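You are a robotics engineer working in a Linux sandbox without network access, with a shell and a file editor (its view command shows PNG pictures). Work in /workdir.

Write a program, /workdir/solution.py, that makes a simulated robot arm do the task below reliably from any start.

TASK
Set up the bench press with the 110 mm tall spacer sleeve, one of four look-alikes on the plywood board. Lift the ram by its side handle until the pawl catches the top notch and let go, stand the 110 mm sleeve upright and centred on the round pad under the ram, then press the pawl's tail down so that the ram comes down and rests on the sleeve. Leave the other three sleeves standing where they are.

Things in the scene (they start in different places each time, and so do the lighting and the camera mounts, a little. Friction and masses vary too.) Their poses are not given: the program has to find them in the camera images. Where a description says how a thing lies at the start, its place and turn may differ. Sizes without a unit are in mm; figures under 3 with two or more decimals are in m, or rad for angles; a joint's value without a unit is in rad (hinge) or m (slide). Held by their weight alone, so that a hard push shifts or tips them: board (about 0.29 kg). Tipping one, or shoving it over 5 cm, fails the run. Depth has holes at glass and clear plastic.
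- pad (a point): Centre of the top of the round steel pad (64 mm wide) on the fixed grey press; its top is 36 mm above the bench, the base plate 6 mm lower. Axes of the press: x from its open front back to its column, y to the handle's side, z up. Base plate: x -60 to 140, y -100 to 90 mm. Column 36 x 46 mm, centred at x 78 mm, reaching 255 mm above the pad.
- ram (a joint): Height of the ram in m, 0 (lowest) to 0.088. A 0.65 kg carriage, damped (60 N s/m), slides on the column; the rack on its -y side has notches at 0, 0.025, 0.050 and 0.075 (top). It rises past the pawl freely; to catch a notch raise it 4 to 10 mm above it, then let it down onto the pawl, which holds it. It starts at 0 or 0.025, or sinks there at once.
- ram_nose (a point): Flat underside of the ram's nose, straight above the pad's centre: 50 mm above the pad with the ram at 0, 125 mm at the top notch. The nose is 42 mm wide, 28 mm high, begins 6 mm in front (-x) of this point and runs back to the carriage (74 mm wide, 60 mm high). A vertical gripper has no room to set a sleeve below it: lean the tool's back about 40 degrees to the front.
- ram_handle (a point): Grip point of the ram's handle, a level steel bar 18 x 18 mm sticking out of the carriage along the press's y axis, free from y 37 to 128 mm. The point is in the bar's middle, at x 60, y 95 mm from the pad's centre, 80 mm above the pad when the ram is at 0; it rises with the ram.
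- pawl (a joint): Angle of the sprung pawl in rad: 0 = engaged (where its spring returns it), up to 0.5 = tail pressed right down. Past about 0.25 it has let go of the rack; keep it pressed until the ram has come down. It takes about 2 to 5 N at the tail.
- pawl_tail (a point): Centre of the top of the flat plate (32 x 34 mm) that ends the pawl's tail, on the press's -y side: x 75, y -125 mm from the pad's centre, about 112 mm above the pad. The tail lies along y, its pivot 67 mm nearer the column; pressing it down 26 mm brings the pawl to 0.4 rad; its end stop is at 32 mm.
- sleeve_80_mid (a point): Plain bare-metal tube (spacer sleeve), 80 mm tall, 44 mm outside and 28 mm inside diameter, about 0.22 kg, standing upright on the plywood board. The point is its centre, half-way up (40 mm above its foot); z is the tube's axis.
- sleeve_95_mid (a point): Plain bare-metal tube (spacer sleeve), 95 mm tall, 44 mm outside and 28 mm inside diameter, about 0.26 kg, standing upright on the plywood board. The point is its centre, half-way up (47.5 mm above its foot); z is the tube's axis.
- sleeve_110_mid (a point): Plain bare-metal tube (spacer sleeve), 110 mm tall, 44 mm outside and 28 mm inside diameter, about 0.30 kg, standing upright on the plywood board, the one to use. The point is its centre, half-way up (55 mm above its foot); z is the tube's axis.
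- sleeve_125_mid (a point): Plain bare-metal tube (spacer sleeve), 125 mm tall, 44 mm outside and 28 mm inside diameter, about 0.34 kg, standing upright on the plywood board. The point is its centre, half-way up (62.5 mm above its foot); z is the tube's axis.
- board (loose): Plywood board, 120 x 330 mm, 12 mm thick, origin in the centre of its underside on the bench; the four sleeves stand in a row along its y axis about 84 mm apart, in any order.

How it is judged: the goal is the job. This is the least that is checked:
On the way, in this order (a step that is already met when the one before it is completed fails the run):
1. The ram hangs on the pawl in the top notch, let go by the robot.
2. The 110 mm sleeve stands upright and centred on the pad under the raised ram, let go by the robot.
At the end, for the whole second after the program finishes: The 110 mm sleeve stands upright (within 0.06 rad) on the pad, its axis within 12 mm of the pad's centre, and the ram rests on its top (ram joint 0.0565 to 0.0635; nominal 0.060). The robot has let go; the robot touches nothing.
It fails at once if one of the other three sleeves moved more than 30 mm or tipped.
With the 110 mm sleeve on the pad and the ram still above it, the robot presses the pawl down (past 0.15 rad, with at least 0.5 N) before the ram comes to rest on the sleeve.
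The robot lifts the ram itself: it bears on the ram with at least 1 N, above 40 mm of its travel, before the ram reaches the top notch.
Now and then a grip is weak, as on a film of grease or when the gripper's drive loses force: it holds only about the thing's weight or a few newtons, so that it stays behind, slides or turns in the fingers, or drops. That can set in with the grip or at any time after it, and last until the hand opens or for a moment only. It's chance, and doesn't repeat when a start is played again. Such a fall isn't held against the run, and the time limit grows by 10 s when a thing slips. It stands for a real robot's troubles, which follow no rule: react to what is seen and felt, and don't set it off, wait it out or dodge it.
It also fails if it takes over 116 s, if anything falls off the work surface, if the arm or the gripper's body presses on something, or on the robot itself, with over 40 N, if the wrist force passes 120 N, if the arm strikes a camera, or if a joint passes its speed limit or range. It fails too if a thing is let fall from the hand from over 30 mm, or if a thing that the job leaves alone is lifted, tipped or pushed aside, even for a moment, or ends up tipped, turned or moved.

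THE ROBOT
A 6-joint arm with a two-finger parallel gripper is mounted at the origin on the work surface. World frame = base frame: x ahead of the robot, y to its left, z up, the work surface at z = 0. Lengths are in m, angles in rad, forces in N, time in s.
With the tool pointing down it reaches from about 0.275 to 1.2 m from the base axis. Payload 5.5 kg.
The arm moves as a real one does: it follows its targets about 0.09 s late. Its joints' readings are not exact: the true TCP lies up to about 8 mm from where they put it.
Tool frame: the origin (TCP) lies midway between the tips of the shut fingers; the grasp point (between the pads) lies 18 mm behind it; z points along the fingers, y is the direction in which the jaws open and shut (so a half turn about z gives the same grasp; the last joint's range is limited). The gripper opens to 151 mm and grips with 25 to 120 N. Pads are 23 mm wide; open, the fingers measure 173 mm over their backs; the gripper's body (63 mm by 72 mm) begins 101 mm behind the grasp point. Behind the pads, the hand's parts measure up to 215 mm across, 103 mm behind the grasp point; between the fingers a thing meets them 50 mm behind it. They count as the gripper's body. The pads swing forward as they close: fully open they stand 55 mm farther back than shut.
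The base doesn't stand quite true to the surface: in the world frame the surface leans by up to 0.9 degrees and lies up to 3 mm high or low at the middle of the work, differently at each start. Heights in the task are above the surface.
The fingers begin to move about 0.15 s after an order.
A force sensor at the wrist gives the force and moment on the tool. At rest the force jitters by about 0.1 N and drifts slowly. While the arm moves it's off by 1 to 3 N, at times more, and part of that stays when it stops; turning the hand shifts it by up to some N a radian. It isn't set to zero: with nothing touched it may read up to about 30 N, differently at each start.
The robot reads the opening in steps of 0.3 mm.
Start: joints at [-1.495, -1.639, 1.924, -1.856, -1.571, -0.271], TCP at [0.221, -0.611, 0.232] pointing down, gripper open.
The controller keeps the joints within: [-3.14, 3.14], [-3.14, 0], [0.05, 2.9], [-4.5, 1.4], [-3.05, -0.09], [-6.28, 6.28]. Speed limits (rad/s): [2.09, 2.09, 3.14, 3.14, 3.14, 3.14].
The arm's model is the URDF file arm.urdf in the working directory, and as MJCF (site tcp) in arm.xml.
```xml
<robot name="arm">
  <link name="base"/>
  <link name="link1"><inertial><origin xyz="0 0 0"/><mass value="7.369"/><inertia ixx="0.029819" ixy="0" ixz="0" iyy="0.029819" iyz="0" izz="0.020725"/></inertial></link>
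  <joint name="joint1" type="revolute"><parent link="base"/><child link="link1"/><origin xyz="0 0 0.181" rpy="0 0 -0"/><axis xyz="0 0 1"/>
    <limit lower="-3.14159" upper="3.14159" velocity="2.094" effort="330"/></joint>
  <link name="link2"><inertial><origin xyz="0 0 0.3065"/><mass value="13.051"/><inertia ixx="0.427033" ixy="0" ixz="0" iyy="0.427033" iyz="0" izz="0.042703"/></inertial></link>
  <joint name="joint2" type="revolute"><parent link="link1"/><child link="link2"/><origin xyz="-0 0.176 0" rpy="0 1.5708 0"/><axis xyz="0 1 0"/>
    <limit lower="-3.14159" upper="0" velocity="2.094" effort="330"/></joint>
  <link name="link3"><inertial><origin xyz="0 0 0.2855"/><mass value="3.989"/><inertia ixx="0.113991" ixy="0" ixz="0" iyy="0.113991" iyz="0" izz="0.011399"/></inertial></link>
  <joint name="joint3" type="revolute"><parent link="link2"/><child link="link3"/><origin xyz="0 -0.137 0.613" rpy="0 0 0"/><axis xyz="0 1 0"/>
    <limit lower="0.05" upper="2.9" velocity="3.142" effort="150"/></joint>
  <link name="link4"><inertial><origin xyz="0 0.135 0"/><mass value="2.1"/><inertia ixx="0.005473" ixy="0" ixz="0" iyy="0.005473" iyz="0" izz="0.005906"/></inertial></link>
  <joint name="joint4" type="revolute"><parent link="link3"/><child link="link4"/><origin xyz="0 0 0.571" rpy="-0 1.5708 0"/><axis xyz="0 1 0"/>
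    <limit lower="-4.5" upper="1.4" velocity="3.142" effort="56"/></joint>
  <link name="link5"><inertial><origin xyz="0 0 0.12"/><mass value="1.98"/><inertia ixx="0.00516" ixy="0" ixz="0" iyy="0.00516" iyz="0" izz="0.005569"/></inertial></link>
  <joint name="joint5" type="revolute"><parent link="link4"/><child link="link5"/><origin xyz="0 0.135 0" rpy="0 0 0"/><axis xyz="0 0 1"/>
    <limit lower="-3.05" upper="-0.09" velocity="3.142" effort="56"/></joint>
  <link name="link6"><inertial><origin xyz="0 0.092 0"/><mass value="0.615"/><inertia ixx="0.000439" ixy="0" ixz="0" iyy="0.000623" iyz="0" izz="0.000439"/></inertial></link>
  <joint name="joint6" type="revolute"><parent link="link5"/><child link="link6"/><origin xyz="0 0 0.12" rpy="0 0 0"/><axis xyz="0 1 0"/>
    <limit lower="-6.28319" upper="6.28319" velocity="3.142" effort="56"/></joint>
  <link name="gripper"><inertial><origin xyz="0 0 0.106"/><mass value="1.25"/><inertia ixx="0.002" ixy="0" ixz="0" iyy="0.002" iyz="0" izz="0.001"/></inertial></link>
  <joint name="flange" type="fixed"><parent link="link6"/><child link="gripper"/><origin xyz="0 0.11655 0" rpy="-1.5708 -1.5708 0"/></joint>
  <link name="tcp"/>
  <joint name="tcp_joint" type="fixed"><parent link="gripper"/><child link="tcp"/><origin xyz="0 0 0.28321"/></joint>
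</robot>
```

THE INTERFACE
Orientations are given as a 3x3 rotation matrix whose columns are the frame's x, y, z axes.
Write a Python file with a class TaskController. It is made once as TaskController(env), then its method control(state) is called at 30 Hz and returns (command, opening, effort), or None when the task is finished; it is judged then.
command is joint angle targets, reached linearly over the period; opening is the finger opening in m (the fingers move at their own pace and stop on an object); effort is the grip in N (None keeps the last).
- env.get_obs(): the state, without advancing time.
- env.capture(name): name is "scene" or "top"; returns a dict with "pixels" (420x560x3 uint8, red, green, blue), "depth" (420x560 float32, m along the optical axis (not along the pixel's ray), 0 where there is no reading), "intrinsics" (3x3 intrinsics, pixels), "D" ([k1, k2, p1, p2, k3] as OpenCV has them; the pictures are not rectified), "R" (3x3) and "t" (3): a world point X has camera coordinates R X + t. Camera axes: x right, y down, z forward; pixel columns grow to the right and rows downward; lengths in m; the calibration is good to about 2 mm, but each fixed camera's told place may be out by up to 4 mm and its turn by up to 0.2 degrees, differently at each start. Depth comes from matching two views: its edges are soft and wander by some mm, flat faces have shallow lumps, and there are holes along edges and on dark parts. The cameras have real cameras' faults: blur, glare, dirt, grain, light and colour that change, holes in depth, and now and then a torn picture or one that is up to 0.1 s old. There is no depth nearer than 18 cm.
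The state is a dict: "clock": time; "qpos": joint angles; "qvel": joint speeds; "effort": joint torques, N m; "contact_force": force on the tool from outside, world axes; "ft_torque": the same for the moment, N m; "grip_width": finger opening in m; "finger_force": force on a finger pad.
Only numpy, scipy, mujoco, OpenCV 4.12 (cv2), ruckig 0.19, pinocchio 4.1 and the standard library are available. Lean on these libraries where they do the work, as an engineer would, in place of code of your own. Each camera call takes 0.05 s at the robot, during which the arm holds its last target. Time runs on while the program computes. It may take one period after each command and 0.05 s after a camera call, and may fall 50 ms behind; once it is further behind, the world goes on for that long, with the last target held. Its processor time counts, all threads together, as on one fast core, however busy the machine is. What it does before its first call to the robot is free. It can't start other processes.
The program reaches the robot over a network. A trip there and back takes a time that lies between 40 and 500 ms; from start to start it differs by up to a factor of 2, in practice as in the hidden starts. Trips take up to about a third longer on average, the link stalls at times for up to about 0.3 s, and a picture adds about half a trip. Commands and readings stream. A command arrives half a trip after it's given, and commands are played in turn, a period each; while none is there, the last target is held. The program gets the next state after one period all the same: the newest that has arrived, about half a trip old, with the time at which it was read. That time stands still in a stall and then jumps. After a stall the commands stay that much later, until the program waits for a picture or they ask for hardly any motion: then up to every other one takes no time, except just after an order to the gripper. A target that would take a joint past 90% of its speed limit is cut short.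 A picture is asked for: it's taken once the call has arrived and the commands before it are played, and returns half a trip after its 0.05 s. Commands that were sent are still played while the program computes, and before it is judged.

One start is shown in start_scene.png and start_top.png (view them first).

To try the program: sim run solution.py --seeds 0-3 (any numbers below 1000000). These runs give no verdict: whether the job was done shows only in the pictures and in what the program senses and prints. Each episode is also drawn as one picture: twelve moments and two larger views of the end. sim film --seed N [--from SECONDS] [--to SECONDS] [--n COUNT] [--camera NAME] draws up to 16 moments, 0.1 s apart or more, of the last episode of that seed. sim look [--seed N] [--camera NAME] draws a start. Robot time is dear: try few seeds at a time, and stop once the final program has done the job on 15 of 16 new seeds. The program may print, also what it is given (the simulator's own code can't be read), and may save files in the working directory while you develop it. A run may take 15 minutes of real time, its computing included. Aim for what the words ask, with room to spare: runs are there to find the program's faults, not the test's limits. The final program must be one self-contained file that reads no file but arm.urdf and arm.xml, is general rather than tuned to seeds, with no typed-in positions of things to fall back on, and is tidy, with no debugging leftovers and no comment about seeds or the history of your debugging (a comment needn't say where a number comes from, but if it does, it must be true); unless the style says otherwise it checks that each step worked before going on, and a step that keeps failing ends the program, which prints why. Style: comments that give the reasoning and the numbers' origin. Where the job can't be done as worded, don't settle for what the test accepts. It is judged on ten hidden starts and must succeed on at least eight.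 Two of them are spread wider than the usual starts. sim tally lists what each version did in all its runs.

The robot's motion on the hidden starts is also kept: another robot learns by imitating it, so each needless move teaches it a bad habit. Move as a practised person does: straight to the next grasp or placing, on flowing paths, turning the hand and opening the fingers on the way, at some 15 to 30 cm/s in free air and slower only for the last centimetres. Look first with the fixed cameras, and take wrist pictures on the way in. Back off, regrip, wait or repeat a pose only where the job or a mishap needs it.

```bash
cd /workdir; ls -la; cat arm.xml; sim --help; nproc
```

View /workdir/start_scene.png

View /workdir/start_top.png

```text
total 580
drwxr-xr-x  3 agent agent   4096 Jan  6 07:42 .
drwxr-xr-x 23 root  root    4096 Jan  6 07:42 ..
-rw-r--r--  1 agent agent   2863 Jan  1  1970 arm.urdf
-rw-r--r--  1 agent agent   1917 Jan  1  1970 arm.xml
drwxr-xr-x  2 agent agent   4096 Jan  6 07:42 pics
-rw-r--r--  1 agent agent 297650 Jan  1  1970 start_scene.png
-rw-r--r--  1 agent agent 273893 Jan  1  1970 start_top.png
<mujoco model="arm">
  <compiler angle="radian" eulerseq="XYZ"/>
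  <worldbody>
    <body name="link1" pos="0 0 0.181" euler="0 0 -0">
      <joint name="joint1" axis="0 0 1" range="-3.14159 3.14159" armature="7.42"/>
      <inertial pos="0 0 0" mass="7.369" fullinertia="0.029819 0.029819 0.020725 0 0 0"/>
      <body name="link2" pos="-0 0.176 0" euler="0 1.5708 0">
        <joint name="joint2" axis="0 1 0" range="-3.14159 0" armature="7.43"/>
        <inertial pos="0 0 0.3065" mass="13.051" fullinertia="0.427033 0.427033 0.042703 0 0 0"/>
        <body name="link3" pos="0 -0.137 0.613" euler="0 0 0">
          <joint name="joint3" axis="0 1 0" range="0.05 2.9" armature="2.79"/>
          <inertial pos="0 0 0.2855" mass="3.989" fullinertia="0.113991 0.113991 0.011399 0 0 0"/>
          <body name="link4" pos="0 0 0.571" euler="-0 1.5708 0">
            <joint name="joint4" axis="0 1 0" range="-4.5 1.4" armature="0.85"/>
            <inertial pos="0 0.135 0" mass="2.1" fullinertia="0.005473 0.005473 0.005906 0 0 0"/>
            <body name="link5" pos="0 0.135 0" euler="0 0 0">
              <joint name="joint5" axis="0 0 1" range="-3.05 -0.09" armature="0.842"/>
              <inertial pos="0 0 0.12" mass="1.98" fullinertia="0.00516 0.00516 0.005569 0 0 0"/>
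              <body name="link6" pos="0 0 0.12" euler="0 0 0">
                <joint name="joint6" axis="0 1 0" range="-6.28319 6.28319" armature="0.833"/>
                <inertial pos="0 0.092 0" mass="0.615" fullinertia="0.000439 0.000623 0.000439 0 0 0"/>
                <body name="gripper" pos="0 0.11655 0" euler="-1.5708 -1.5708 0">
                  <inertial pos="0 0 0.106" mass="1.25" diaginertia="0.002 0.002 0.001"/>
                  <site name="tcp" pos="0 0 0.28321"/>
                </body>
              </body>
            </body>
          </body>
        </body>
      </body>
    </body>
  </worldbody>
</mujoco>usage: sim [-h] {run,look,film,tally} ...

positional arguments:
  {run,look,film,tally}

options:
  -h, --help            show this help message and exit
4
```

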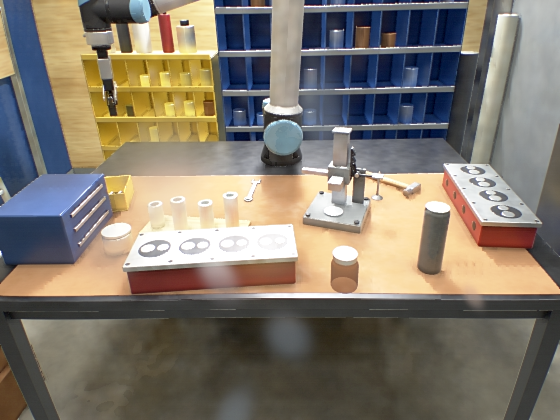

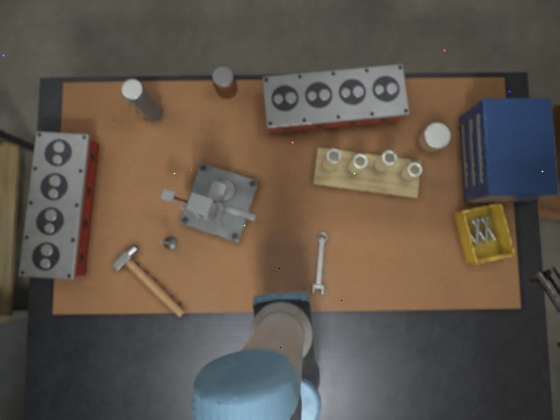

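```bash
cd /workdir; sim run --help; sim look --help; sim film --help; ls pics; mkdir -p data
cat > grab.py <<'E'
import numpy as np, pickle, time, os
class TaskController:
    def __init__(s, env):
        s.env=env; s.n=0
    def control(s, st):
        out={'st':st,'caps':[]}
        for i in range(4):
            for c in ('top','scene'):
                d=s.env.capture(c); d['name']=c; d['clock']=s.env.get_obs()['clock']; out['caps'].append(d)
        print(st,[d['clock'] for d in out['caps']])
        pickle.dump(out,open('data/g_%d.pkl'%int(time.time()*1000),'wb'))
        return None
E
sim run grab.py --seeds 0-0; ls data pics
```

```text
usage: sim run [-h] [--seeds SEEDS] [--film] program

positional arguments:
  program

options:
  -h, --help     show this help message and exit
  --seeds SEEDS
  --film
usage: sim look [-h] [--seed SEED] [--camera CAMERA]

options:
  -h, --help       show this help message and exit
  --seed SEED
  --camera CAMERA
usage: sim film [-h] [--seed SEED] [--from START] [--to STOP] [--n N]
                [--camera CAMERA]

options:
  -h, --help       show this help message and exit
  --seed SEED
  --from START
  --to STOP
  --n N
  --camera CAMERA
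seed 0: ran (6.17 s)
  peaks (forces smoothed over 0.04 s; joint_speed as a share of its limit): {'wrist_N': 0.03, 'joint_speed': 0.0}
  printed:
    {'clock': 0.0, 'qpos': array([-1.49503067, -1.63871688,  1.92425855, -1.85628843, -1.57079921,
           -0.2710797 ]), 'qvel': array([ 0.00113533, -0.00070291, -0.00217141, -0.00099554, -0.00124103,
           -0.00014332]), 'effort': array([-2.63394821e-01, -3.93530835e+01, -4.74411405e+01, -4.62328774e+00,
            1.08081380e-03,  1.29762369e-02]), 'contact_force': array([ 2.7407283 ,  5.1260526 , -8.57710332]), 'ft_torque': array([ 0.17227749, -0.0102935 ,  0.04942889]), 'finger_force': 0.0, 'grip_width': 0.150788} [0.4417, 1.025, 1.6, 2.225, 2.8667, 3.4917, 4.1, 4.6833]
1 run
data:
g_1799221416986.pkl

pics:
```

```bash
cd /workdir; sed -i 's/range(4)/range(3)/; s/print(st,/print(/' grab.py; sim run grab.py --seeds 1-11; ls data pics; sim tally
```

```text
seed 1: ran (4.62 s)
  peaks (forces smoothed over 0.04 s; joint_speed as a share of its limit): {'wrist_N': 0.05, 'joint_speed': 0.0}
  printed:
    [0.375, 0.9333, 1.4667, 2.05, 2.6167, 3.15]
seed 2: ran (4.15 s)
  peaks (forces smoothed over 0.04 s; joint_speed as a share of its limit): {'wrist_N': 0.07, 'joint_speed': 0.0}
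  printed:
    [0.3333, 0.8167, 1.3083, 1.75, 2.225, 2.7083]
seed 3: ran (5.35 s)
  peaks (forces smoothed over 0.04 s; joint_speed as a share of its limit): {'wrist_N': 0.03, 'joint_speed': 0.0}
  printed:
    [0.4667, 1.1583, 1.8083, 2.4833, 3.1667, 3.8333]
seed 4: ran (4.81 s)
  peaks (forces smoothed over 0.04 s; joint_speed as a share of its limit): {'wrist_N': 0.04, 'joint_speed': 0.0}
  printed:
    [0.375, 0.9667, 1.55, 2.1333, 2.75, 3.3333]
seed 5: ran (5.88 s)
  peaks (forces smoothed over 0.04 s; joint_speed as a share of its limit): {'wrist_N': 0.05, 'joint_speed': 0.0}
  printed:
    [0.5167, 1.2667, 2.05, 2.8333, 3.6167, 4.3417]
seed 6: ran (4.87 s)
  peaks (forces smoothed over 0.04 s; joint_speed as a share of its limit): {'wrist_N': 0.05, 'joint_speed': 0.0}
  printed:
    [0.4167, 0.95, 1.5917, 2.2, 2.7917, 3.3833]
seed 7: ran (5.58 s)
  peaks (forces smoothed over 0.04 s; joint_speed as a share of its limit): {'wrist_N': 0.07, 'joint_speed': 0.0}
  printed:
    [0.4917, 1.1583, 1.8917, 2.6, 3.3333, 4.0583]
seed 8: ran (4.26 s)
  peaks (forces smoothed over 0.04 s; joint_speed as a share of its limit): {'wrist_N': 0.04, 'joint_speed': 0.0}
  printed:
    [0.3667, 0.8667, 1.3583, 1.8417, 2.2, 2.8167]
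seed 9: ran (3.84 s)
  peaks (forces smoothed over 0.04 s; joint_speed as a share of its limit): {'wrist_N': 0.05, 'joint_speed': 0.0}
  printed:
    [0.3167, 0.725, 1.1583, 1.5833, 2.0, 2.4167]
seed 10: ran (4.84 s)
  peaks (forces smoothed over 0.04 s; joint_speed as a share of its limit): {'wrist_N': 0.07, 'joint_speed': 0.0}
  printed:
    [0.4167, 0.9083, 1.625, 2.2083, 2.7833, 3.3667]
seed 11: ran (4.03 s)
  peaks (forces smoothed over 0.04 s; joint_speed as a share of its limit): {'wrist_N': 0.04, 'joint_speed': 0.0}
  printed:
    [0.3083, 0.7583, 1.2167, 1.65, 2.125, 2.5917]
11 run
data:
g_1799221416986.pkl
g_1799221427961.pkl
g_1799221428116.pkl
g_1799221428211.pkl
g_1799221428676.pkl
g_1799221436205.pkl
g_1799221436719.pkl
g_1799221436784.pkl
g_1799221436993.pkl
g_1799221442771.pkl
g_1799221443661.pkl
g_1799221444337.pkl

pics:
version 1, grab.py: 1 runs, on seeds 0; peak wrist force 0 N, highest fall 0 mm, largest shift of a thing to be left alone 0 mm
version 2, grab.py: 11 runs, on seeds 1-11; peak wrist force 0 N, highest fall 0 mm, largest shift of a thing to be left alone 0 mm
The program as it stands hasn't run.
```

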